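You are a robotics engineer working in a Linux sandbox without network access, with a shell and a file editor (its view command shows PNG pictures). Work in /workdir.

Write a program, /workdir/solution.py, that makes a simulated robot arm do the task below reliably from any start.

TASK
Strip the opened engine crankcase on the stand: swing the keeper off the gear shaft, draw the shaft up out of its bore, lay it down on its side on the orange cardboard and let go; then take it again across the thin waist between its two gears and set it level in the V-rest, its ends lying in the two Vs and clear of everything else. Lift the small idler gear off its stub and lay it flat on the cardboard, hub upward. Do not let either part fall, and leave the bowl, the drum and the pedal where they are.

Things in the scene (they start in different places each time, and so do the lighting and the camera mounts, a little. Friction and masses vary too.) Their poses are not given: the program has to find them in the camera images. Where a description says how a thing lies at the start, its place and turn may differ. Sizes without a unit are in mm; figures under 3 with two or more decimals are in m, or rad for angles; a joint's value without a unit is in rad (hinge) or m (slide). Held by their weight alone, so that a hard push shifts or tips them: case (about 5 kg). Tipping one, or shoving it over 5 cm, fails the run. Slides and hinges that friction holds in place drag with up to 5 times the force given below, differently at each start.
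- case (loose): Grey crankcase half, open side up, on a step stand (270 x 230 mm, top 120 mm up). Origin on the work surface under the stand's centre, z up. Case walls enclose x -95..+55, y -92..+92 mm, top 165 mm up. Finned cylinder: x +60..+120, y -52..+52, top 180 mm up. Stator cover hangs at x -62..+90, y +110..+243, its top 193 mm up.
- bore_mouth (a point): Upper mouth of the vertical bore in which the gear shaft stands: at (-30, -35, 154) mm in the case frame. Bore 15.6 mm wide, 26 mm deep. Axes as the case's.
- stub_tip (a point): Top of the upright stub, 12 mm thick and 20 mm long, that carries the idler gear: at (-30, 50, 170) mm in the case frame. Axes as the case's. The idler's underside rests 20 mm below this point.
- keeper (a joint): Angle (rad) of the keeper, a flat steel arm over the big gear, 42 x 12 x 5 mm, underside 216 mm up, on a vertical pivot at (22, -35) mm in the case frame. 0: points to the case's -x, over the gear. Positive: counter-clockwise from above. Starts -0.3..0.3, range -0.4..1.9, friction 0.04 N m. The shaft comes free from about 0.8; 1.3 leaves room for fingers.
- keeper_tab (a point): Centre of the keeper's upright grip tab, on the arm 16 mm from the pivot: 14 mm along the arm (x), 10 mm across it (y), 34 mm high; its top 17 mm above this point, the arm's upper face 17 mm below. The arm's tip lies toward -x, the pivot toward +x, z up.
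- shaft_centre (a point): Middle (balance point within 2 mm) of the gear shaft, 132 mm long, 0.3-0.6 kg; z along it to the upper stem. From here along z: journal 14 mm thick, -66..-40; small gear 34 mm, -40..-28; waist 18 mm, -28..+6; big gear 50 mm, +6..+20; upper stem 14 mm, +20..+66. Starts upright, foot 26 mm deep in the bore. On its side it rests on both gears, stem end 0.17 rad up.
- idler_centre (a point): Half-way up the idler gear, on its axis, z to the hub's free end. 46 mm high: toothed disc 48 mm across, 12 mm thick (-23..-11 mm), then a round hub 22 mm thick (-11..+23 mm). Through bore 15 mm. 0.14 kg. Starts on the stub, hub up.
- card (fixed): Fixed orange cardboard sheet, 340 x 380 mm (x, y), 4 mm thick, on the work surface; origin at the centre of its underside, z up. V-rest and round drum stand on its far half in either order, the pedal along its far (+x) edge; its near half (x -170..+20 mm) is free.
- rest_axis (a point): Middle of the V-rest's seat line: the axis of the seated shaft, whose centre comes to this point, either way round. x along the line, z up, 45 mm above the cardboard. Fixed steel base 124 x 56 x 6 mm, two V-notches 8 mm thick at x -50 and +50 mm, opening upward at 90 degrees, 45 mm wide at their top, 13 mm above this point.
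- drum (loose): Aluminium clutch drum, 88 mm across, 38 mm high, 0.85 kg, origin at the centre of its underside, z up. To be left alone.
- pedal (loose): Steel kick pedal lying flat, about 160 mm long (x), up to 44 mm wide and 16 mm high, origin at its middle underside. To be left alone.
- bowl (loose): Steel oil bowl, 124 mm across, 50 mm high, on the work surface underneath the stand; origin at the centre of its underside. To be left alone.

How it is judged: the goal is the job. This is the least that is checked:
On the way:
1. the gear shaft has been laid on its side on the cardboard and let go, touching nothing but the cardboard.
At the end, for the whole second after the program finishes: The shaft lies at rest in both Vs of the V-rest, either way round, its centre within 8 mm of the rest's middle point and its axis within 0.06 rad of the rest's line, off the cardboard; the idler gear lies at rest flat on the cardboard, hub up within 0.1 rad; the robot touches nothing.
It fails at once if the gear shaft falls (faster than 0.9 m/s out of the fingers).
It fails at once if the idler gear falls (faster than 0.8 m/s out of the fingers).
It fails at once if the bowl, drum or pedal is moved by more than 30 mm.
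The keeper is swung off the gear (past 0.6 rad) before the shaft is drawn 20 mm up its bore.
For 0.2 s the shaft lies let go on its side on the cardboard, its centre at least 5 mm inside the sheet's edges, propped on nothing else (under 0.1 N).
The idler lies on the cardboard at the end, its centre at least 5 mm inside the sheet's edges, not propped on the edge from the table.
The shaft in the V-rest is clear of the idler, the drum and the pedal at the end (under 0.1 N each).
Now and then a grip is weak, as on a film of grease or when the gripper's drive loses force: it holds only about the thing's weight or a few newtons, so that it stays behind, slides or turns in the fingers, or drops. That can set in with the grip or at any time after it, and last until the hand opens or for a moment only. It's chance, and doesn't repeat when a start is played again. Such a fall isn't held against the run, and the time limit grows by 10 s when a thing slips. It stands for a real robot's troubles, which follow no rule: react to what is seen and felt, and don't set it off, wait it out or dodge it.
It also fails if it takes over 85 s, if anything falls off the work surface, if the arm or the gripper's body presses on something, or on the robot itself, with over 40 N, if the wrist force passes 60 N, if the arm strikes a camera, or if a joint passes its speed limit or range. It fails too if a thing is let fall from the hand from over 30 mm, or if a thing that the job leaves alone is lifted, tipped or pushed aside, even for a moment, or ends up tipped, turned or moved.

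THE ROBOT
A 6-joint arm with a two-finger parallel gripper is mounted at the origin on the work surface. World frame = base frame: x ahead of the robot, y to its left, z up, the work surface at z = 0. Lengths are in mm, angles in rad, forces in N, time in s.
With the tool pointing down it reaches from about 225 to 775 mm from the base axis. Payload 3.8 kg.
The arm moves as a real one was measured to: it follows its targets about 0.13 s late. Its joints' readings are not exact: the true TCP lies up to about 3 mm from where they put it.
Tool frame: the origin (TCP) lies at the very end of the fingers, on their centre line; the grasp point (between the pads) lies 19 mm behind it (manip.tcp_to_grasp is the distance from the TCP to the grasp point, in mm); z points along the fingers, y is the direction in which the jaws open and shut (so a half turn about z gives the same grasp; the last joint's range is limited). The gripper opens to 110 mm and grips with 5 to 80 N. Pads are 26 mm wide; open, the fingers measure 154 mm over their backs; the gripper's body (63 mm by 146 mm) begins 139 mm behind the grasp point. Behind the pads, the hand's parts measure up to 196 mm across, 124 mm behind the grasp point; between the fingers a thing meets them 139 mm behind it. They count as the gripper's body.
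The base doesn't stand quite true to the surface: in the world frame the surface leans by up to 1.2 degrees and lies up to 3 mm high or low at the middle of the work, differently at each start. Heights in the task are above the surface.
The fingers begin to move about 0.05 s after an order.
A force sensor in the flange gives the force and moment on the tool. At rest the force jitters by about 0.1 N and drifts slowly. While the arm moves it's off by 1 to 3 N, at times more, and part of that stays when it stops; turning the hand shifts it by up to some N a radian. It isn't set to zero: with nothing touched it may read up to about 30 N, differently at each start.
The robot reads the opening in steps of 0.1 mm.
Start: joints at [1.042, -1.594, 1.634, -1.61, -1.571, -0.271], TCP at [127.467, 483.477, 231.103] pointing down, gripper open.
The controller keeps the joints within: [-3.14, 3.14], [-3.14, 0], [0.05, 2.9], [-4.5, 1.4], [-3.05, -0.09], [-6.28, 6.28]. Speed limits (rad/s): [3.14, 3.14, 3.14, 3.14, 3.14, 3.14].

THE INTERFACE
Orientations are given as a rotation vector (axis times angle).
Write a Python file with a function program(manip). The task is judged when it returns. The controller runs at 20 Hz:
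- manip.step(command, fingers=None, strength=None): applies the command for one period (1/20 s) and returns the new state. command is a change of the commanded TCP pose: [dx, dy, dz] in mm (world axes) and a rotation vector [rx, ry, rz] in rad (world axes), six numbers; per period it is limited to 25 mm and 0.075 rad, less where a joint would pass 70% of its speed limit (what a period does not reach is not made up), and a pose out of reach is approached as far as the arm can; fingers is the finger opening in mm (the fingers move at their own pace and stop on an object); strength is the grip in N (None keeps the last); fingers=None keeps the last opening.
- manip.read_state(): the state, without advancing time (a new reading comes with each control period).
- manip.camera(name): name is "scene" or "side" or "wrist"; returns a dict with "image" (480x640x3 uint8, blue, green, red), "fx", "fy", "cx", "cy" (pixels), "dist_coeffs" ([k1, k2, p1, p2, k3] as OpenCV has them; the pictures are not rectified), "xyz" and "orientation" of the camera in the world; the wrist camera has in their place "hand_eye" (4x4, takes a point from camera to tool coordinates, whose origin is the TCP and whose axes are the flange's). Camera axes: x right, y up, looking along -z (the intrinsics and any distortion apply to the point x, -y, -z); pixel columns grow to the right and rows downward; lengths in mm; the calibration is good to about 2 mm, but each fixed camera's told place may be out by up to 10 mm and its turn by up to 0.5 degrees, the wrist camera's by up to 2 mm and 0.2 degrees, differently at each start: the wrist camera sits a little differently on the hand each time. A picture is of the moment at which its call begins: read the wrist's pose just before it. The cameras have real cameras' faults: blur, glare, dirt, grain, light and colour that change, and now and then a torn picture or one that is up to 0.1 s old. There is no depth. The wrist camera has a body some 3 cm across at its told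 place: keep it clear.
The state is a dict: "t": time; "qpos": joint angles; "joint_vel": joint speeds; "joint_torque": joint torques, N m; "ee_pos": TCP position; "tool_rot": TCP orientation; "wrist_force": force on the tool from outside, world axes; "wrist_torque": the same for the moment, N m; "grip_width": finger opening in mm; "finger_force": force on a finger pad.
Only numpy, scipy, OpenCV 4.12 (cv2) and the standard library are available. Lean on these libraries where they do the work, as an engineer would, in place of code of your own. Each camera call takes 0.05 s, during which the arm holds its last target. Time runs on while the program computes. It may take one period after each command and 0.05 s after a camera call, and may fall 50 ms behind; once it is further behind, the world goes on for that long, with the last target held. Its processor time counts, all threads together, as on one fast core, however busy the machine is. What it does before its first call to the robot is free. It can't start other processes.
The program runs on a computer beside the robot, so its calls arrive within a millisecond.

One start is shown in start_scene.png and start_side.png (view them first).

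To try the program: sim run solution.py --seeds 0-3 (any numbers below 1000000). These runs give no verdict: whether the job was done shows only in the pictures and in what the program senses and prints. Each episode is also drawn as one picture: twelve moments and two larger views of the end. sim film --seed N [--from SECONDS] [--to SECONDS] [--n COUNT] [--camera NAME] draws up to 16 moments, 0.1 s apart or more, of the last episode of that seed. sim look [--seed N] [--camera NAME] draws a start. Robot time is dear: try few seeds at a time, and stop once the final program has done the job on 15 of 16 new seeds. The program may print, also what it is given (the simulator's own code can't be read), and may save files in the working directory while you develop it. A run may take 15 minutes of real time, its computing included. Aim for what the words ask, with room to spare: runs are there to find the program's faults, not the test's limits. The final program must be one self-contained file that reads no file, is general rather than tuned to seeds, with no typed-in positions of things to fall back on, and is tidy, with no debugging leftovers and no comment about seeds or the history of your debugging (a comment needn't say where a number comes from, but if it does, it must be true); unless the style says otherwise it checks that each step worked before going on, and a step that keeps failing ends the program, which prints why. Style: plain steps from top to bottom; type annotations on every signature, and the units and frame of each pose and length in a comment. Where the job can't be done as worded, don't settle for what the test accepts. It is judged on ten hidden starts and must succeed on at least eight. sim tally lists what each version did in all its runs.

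View /workdir/start_scene.png

View /workdir/start_side.png

```bash
cd /workdir; ls -la; sim --help; sim run --help; sim look --help; sim film --help; nproc; python3 -V
```

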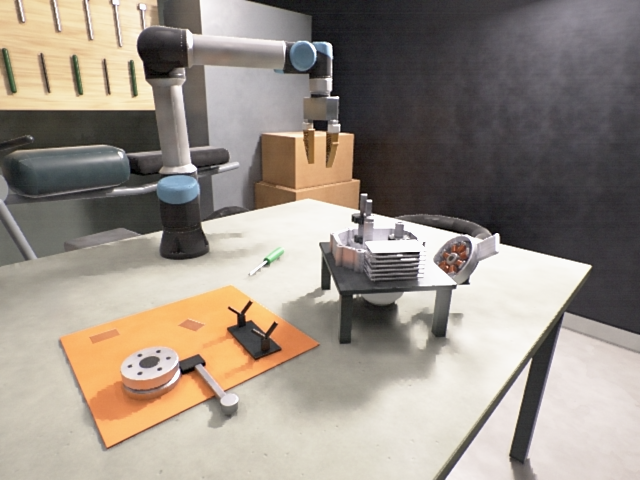

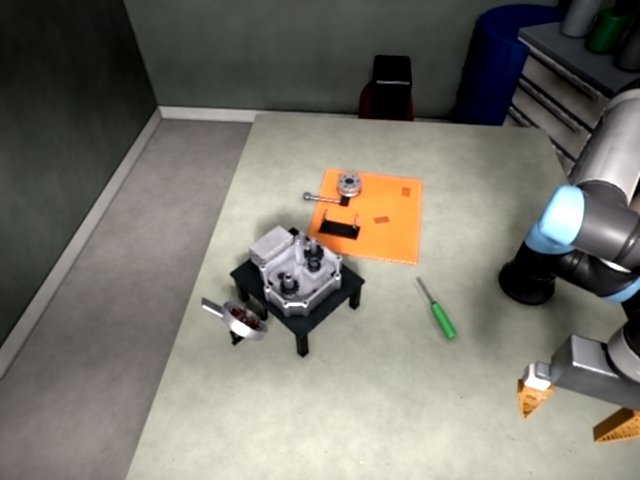

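```text
total 732
drwxr-xr-x  3 agent agent   4096 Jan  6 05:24 .
drwxr-xr-x 23 root  root    4096 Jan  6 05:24 ..
drwxr-xr-x  2 agent agent   4096 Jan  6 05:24 pics
-rw-r--r--  1 agent agent 375616 Jan  1  1970 start_scene.png
-rw-r--r--  1 agent agent 357896 Jan  1  1970 start_side.png
usage: sim [-h] {run,look,film,tally} ...

positional arguments:
  {run,look,film,tally}

options:
  -h, --help            show this help message and exit
usage: sim run [-h] [--seeds SEEDS] [--film] program

positional arguments:
  program

options:
  -h, --help     show this help message and exit
  --seeds SEEDS
  --film
usage: sim look [-h] [--seed SEED] [--camera CAMERA]

options:
  -h, --help       show this help message and exit
  --seed SEED
  --camera CAMERA
usage: sim film [-h] [--seed SEED] [--from START] [--to STOP] [--n N]
                [--camera CAMERA]

options:
  -h, --help       show this help message and exit
  --seed SEED
  --from START
  --to STOP
  --n N
  --camera CAMERA
4
Python 3.13.15
```

```bash
cd /workdir; for s in 0 1 2 3; do sim look --seed $s; done; sim look --seed 0 --camera wrist; ls pics; python3 -c "import cv2,scipy,numpy;print(cv2.__version__,scipy.__version__,numpy.__version__)"; python3 -c "import matplotlib"
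```

```text
picture: /workdir/pics/look_1.png
picture: /workdir/pics/look_2.png
picture: /workdir/pics/look_3.png
picture: /workdir/pics/look_4.png
picture: /workdir/pics/look_5.png
look_1.png
look_2.png
look_3.png
look_4.png
look_5.png
4.12.0 1.16.1 2.3.5
Traceback (most recent call last):
  File "<string>", line 1, in <module>
    import matplotlib
ModuleNotFoundError: No module named 'matplotlib'
```

```bash
cd /workdir; for s in 0 1 2 3; do sim look --seed $s --camera side; done; python3 -c "
import cv2,numpy as np
I=[cv2.imread(f'pics/look_{i}.png') for i in range(1,10)]
print([i.shape for i in I])
cv2.imwrite('m.png',np.vstack([np.hstack(I[0:2]),np.hstack(I[2:4])]))
cv2.imwrite('m2.png',np.vstack([np.hstack(I[5:7]),np.hstack(I[7:9])]))
"
```

View /workdir/m.png

View /workdir/m2.png

View /workdir/pics/look_5.png

```text
picture: /workdir/pics/look_6.png
picture: /workdir/pics/look_7.png
picture: /workdir/pics/look_8.png
picture: /workdir/pics/look_9.png
[(480, 640, 3), (480, 640, 3), (480, 640, 3), (480, 640, 3), (480, 640, 3), (480, 640, 3), (480, 640, 3), (480, 640, 3), (480, 640, 3)]
```

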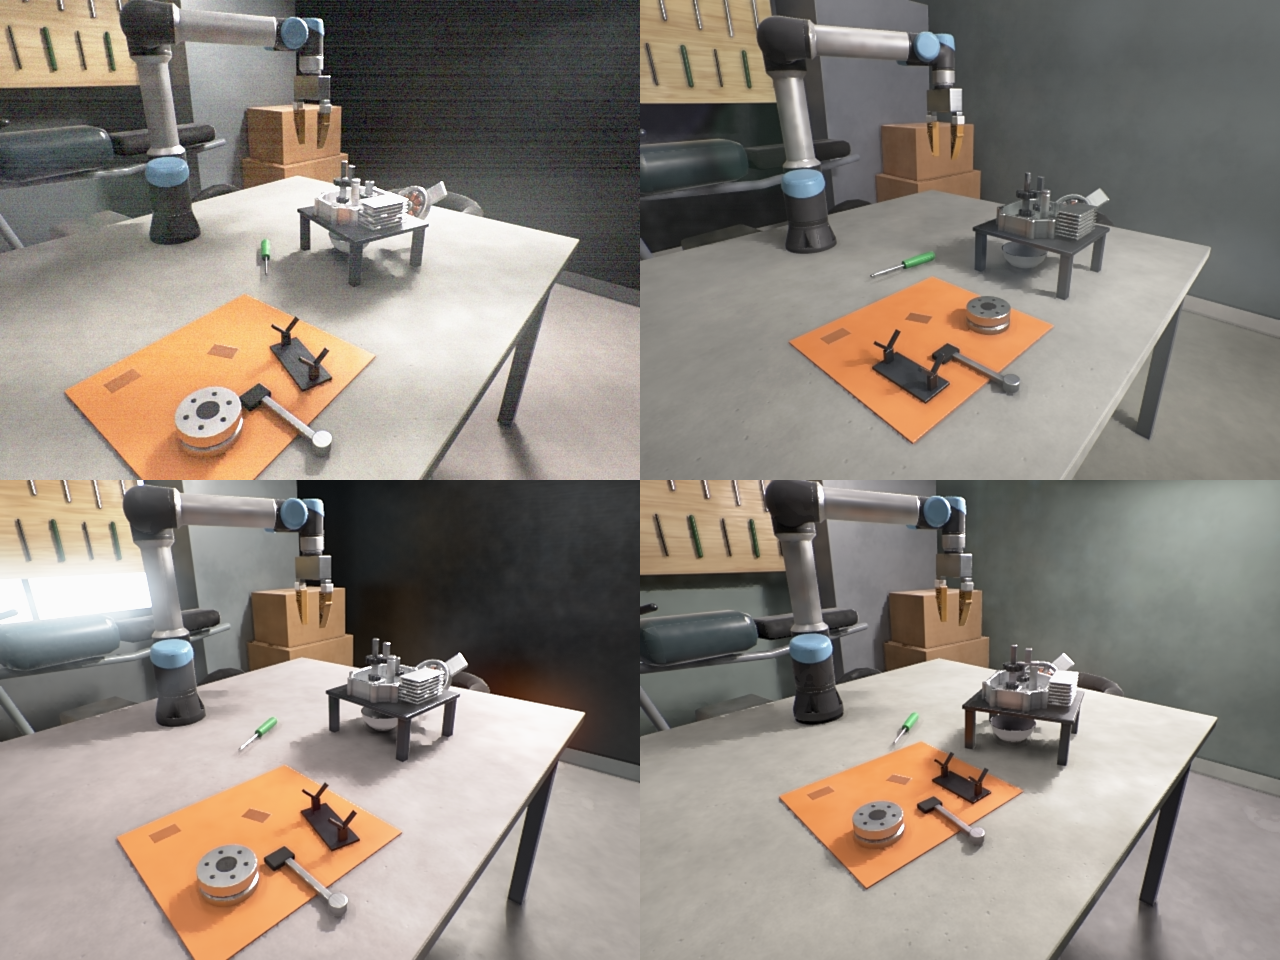

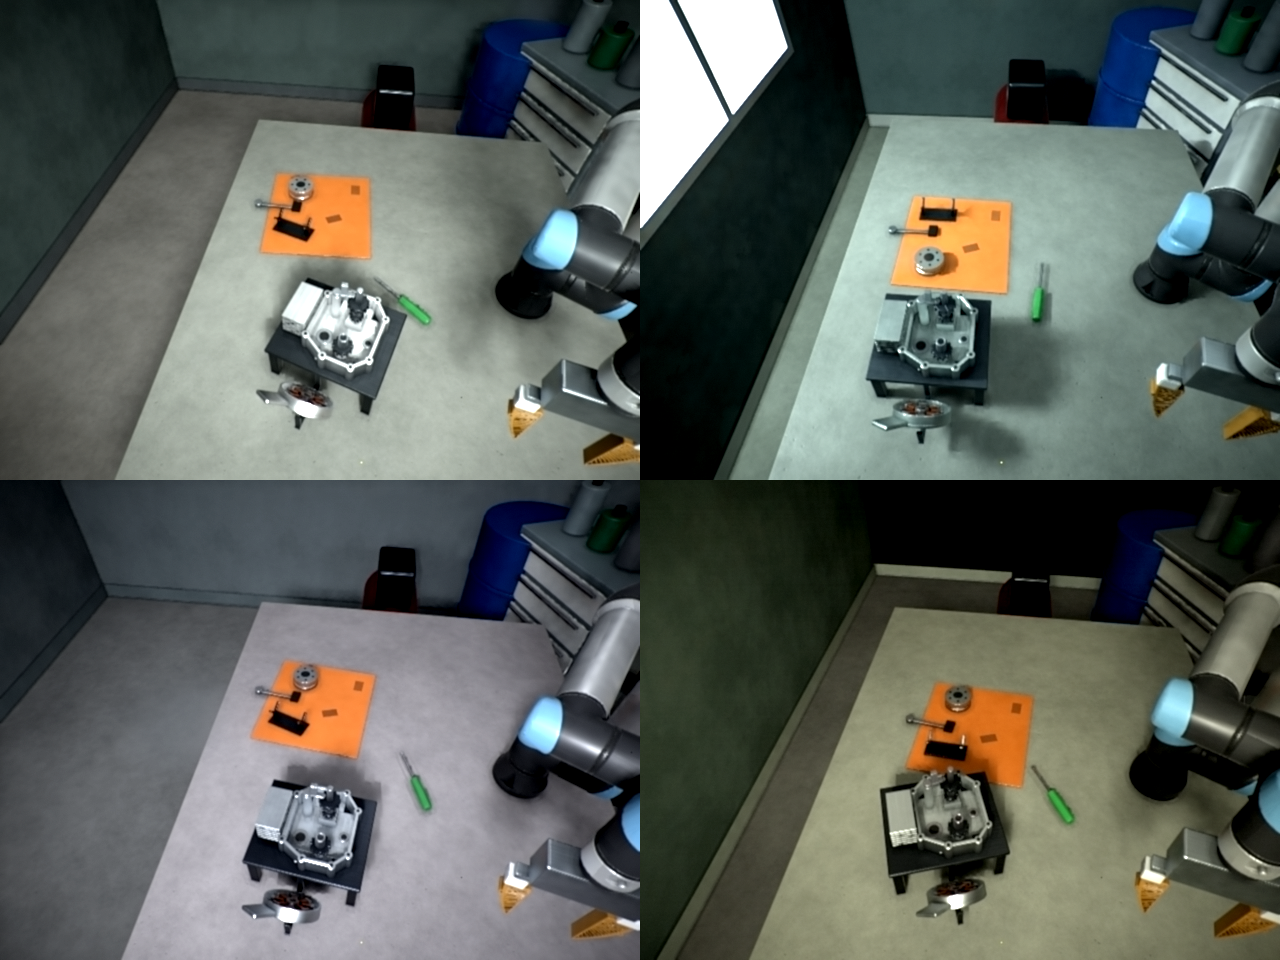

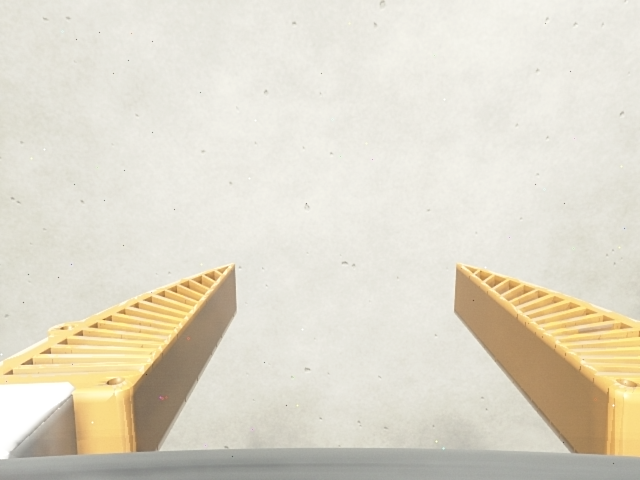

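```bash
mkdir -p /workdir/dev/d; cd /workdir; cat > dev/p0.py <<'E'
import numpy as np, pickle
def program(manip):
    np.set_printoptions(precision=4,suppress=True)
    print(manip.read_state(), manip.tcp_to_grasp, [a for a in dir(manip) if a[0]!='_'])
    for n in ('scene','side','wrist'):
        c=manip.camera(n); print(n,{k:v for k,v in c.items() if k!='image'})
E
sim run dev/p0.py --seeds 0-1
```

```text
seed 0: ran (1.45 s)
  peaks (forces smoothed over 0.04 s; joint_speed as a share of its limit): {'wrist_N': 0.04, 'joint_speed': 0.0}
  printed:
    {'t': 0.0, 'qpos': array([ 1.0417, -1.5943,  1.6338, -1.6103, -1.5708, -0.2713]), 'joint_vel': array([ 0.0015, -0.0009, -0.0037, -0.001 , -0.0025, -0.0002]), 'joint_torque': array([  0.0345, -23.5968, -24.5285,  -2.8265,  -0.0263,   0.0148]), 'ee_pos': array([127.469 , 483.4645, 231.0943]), 'tool_rot': array([ 1.9175, -2.4885,  0.    ]), 'wrist_force': array([  3.5871,   6.4439, -10.7649]), 'wrist_torque': array([ 0.2715, -0.033 ,  0.0721]), 'finger_force': 0.0, 'grip_width': 110.5} 18.9 ['Unreachable', 'camera', 'read_state', 'step', 'tcp_to_grasp']
    scene {'fx': 392.58, 'fy': 392.03, 'cx': 317.79, 'cy': 239.69, 'dist_coeffs': array([-0.0553,  0.0612, -0.0003,  0.0012, -0.0208]), 'xyz': array([1066.2344, -561.0014,  463.4686]), 'orientation': array([1.134 , 0.4151, 0.6341])}
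    side {'fx': 426.58666666666664, 'fy': 426.58666666666664, 'cx': 319.5, 'cy': 239.5, 'dist_coeffs': array([-0.05,  0.06,  0.  ,  0.  ,  0.  ]), 'xyz': array([ 504.3364,  749.5574, 1009.0519]), 'orientation': array([ 0.0431, -1.066 , -2.8248])}
    wrist {'fx': 451.28, 'fy': 451.28, 'cx': 325.3, 'cy': 244.95, 'dist_coeffs': array([0.1177, 0.    , 0.    , 0.    , 0.    ]), 'hand_eye': array([[   0.0012,   -0.9803,   -0.1975,  -64.9279],
           [  -1.    ,   -0.0011,   -0.0007,    9.1682],
           [   0.0004,    0.1975,   -0.9803, -222.0194],
           [   0.    ,    0.    ,    0.    ,    1.    ]])}
seed 1: ran (1.45 s)
  peaks (forces smoothed over 0.04 s; joint_speed as a share of its limit): {'wrist_N': 0.03, 'joint_speed': 0.0}
  printed:
    {'t': 0.0, 'qpos': array([ 1.0417, -1.5943,  1.6338, -1.6103, -1.5708, -0.2713]), 'joint_vel': array([-0.0004,  0.0005, -0.0021, -0.    ,  0.003 ,  0.0028]), 'joint_torque': array([ -0.4482, -22.838 , -24.5726,  -2.8706,  -0.0053,   0.0345]), 'ee_pos': array([127.4662, 483.4827, 231.1027]), 'tool_rot': array([-1.9175,  2.4885,  0.    ]), 'wrist_force': array([ 0.8351, -6.4644, -2.7845]), 'wrist_torque': array([ 0.0202, -0.0189,  0.0712]), 'finger_force': 0.0, 'grip_width': 110.5} 18.9 ['Unreachable', 'camera', 'read_state', 'step', 'tcp_to_grasp']
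    scene {'fx': 392.58, 'fy': 392.03, 'cx': 317.79, 'cy': 239.69, 'dist_coeffs': array([-0.0553,  0.0612, -0.0003,  0.0012, -0.0208]), 'xyz': array([1077.5551, -575.5915,  417.3658]), 'orientation': array([1.1776, 0.4323, 0.6046])}
    side {'fx': 426.58666666666664, 'fy': 426.58666666666664, 'cx': 319.5, 'cy': 239.5, 'dist_coeffs': array([-0.05,  0.06,  0.  ,  0.  ,  0.  ]), 'xyz': array([ 520.4481,  775.7677, 1013.0646]), 'orientation': array([ 0.0408, -1.0886, -2.859 ])}
    wrist {'fx': 451.28, 'fy': 451.28, 'cx': 325.3, 'cy': 244.95, 'dist_coeffs': array([0.1177, 0.    , 0.    , 0.    , 0.    ]), 'hand_eye': array([[   0.0012,   -0.9803,   -0.1975,  -64.9278],
           [  -1.    ,   -0.0011,   -0.0007,    9.1668],
           [   0.0004,    0.1975,   -0.9803, -222.0189],
           [   0.    ,    0.    ,    0.    ,    1.    ]])}
2 run
```

```bash
cd /workdir; cat > dev/lib.py <<'E'
import numpy as np, cv2, pickle, time
from scipy.spatial.transform import Rotation as Rot
np.set_printoptions(precision=3,suppress=True,linewidth=160)
def down(yaw): # tool x at heading yaw
    return Rot.from_euler('z',yaw)*Rot.from_euler('x',np.pi)
class Arm:
    def __init__(s,m):
        s.m=m; s.s=m.read_state(); s.p=s.s['ee_pos'].copy(); s.R=Rot.from_rotvec(s.s['tool_rot']); s.log=[]
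    def step(s,p,R,**k):
        s.s=s.m.step(np.r_[p-s.p,(R*s.R.inv()).as_rotvec()],**k); s.p=np.array(p,float); s.R=R; s.log.append((s.s,s.p))
    def move(s,p,R,v=300,w=1.0,**k):
        p0,R0=s.p,s.R; p=np.array(p,float); rv=(R*R0.inv()).as_rotvec()
        n=int(max(np.linalg.norm(p-p0)/v,np.linalg.norm(rv)/w,0.3)*1.5*20)+1
        for i in range(1,n+1):
            u=i/n;u=u*u*(3-2*u); s.step(p0+u*(p-p0),Rot.from_rotvec(rv*u)*R0,**k)
    def wait(s,n,**k):
        for i in range(n): s.step(s.p,s.R,**k)
    def shot(s,name='wrist'):
        st=s.m.read_state(); c=dict(s.m.camera(name)); c['state']=st; return c
E
cat > dev/p1.py <<'E'
import os
def program(manip):
    a=Arm(manip); S=[a.shot('side'),a.shot('scene')]
    a.move([300,350,420],down(-2.4))
    for p,y in (([480,230,400],-3.14),([480,230,300],-3.14),([450,-230,330],-3.14)):
        a.move(p,down(y)); a.wait(8); S.append(a.shot()); print(a.s['t'],a.s['ee_pos'],a.s['qpos'],a.s['wrist_force'])
    n=len([f for f in os.listdir('/workdir/dev/d') if f.startswith('a')])
    pickle.dump(S,open(f'/workdir/dev/d/a{n}.pk','wb'))
E
cat dev/lib.py dev/p1.py > dev/r.py; sim run dev/r.py --seeds 0-3; ls dev/d
```

```text
seed 0: ran (8.25 s)
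  peaks (forces smoothed over 0.04 s; joint_speed as a share of its limit): {'wrist_N': 1.85, 'joint_speed': 0.28}
  printed:
    3.1 [479.98  230.014 399.985] [ 0.192 -1.439  1.027 -1.159 -1.571  0.191] [  8.358   1.977 -11.115]
    4.1 [479.988 230.012 300.046] [ 0.192 -1.508  1.369 -1.432 -1.571  0.191] [  7.562   1.856 -10.71 ]
    6.9 [ 449.991 -229.989  329.995] [-0.741 -1.561  1.347 -1.357 -1.571 -0.742] [  7.6     2.098 -10.933]
seed 1: ran (8.25 s)
  peaks (forces smoothed over 0.04 s; joint_speed as a share of its limit): {'wrist_N': 1.83, 'joint_speed': 0.28}
  printed:
    3.1 [479.982 230.006 399.981] [ 0.192 -1.439  1.027 -1.159 -1.571  0.191] [-4.232 -5.877 -2.499]
    4.1 [479.983 230.004 300.038] [ 0.192 -1.508  1.369 -1.432 -1.571  0.191] [-3.844 -5.891 -2.738]
    6.9 [ 449.994 -230.011  330.   ] [-0.741 -1.561  1.347 -1.357 -1.571 -0.742] [-3.445 -5.684 -2.658]
seed 2: ran (8.25 s)
  peaks (forces smoothed over 0.04 s; joint_speed as a share of its limit): {'wrist_N': 1.83, 'joint_speed': 0.28}
  printed:
    3.1 [480.007 230.013 399.993] [ 0.192 -1.439  1.027 -1.159 -1.571  0.191] [ -1.98   -3.118 -10.029]
    4.1 [480.007 230.005 300.035] [ 0.192 -1.507  1.369 -1.432 -1.571  0.191] [-1.36  -3.466 -9.048]
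    6.9 [ 450.015 -229.992  329.99 ] [-0.741 -1.561  1.347 -1.357 -1.571 -0.742] [-1.42  -2.867 -9.546]
seed 3: ran (8.25 s)
  peaks (forces smoothed over 0.04 s; joint_speed as a share of its limit): {'wrist_N': 1.79, 'joint_speed': 0.28}
  printed:
    3.1 [479.998 230.001 399.992] [ 0.192 -1.439  1.027 -1.159 -1.571  0.191] [ 3.322 -1.571  0.07 ]
    4.1 [479.994 230.004 300.048] [ 0.192 -1.507  1.369 -1.432 -1.571  0.191] [ 3.066 -0.939  0.419]
    6.9 [ 450.014 -230.001  329.999] [-0.741 -1.561  1.347 -1.357 -1.571 -0.742] [ 3.116 -1.086  0.352]
seed 0 drawn, picture: /workdir/pics/film_6_0.png
seed 1 drawn, picture: /workdir/pics/film_6_1.png
seed 2 drawn, picture: /workdir/pics/film_6_2.png
seed 3 drawn, picture: /workdir/pics/film_6_3.png
4 run
a0.pk
a1.pk
a2.pk
a3.pk
```

```bash
cd /workdir; python3 -c "
import cv2,numpy as np,pickle
D=[pickle.load(open(f'dev/d/a{i}.pk','rb')) for i in range(4)]
cv2.imwrite('m.png',np.vstack([np.hstack([d[k]['image'] for k in (2,3,4)]) for d in D[:2]]))
cv2.imwrite('m2.png',np.vstack([np.hstack([d[k]['image'] for k in (2,3,4)]) for d in D[2:]]))
"
```

View /workdir/m.png

View /workdir/m2.png

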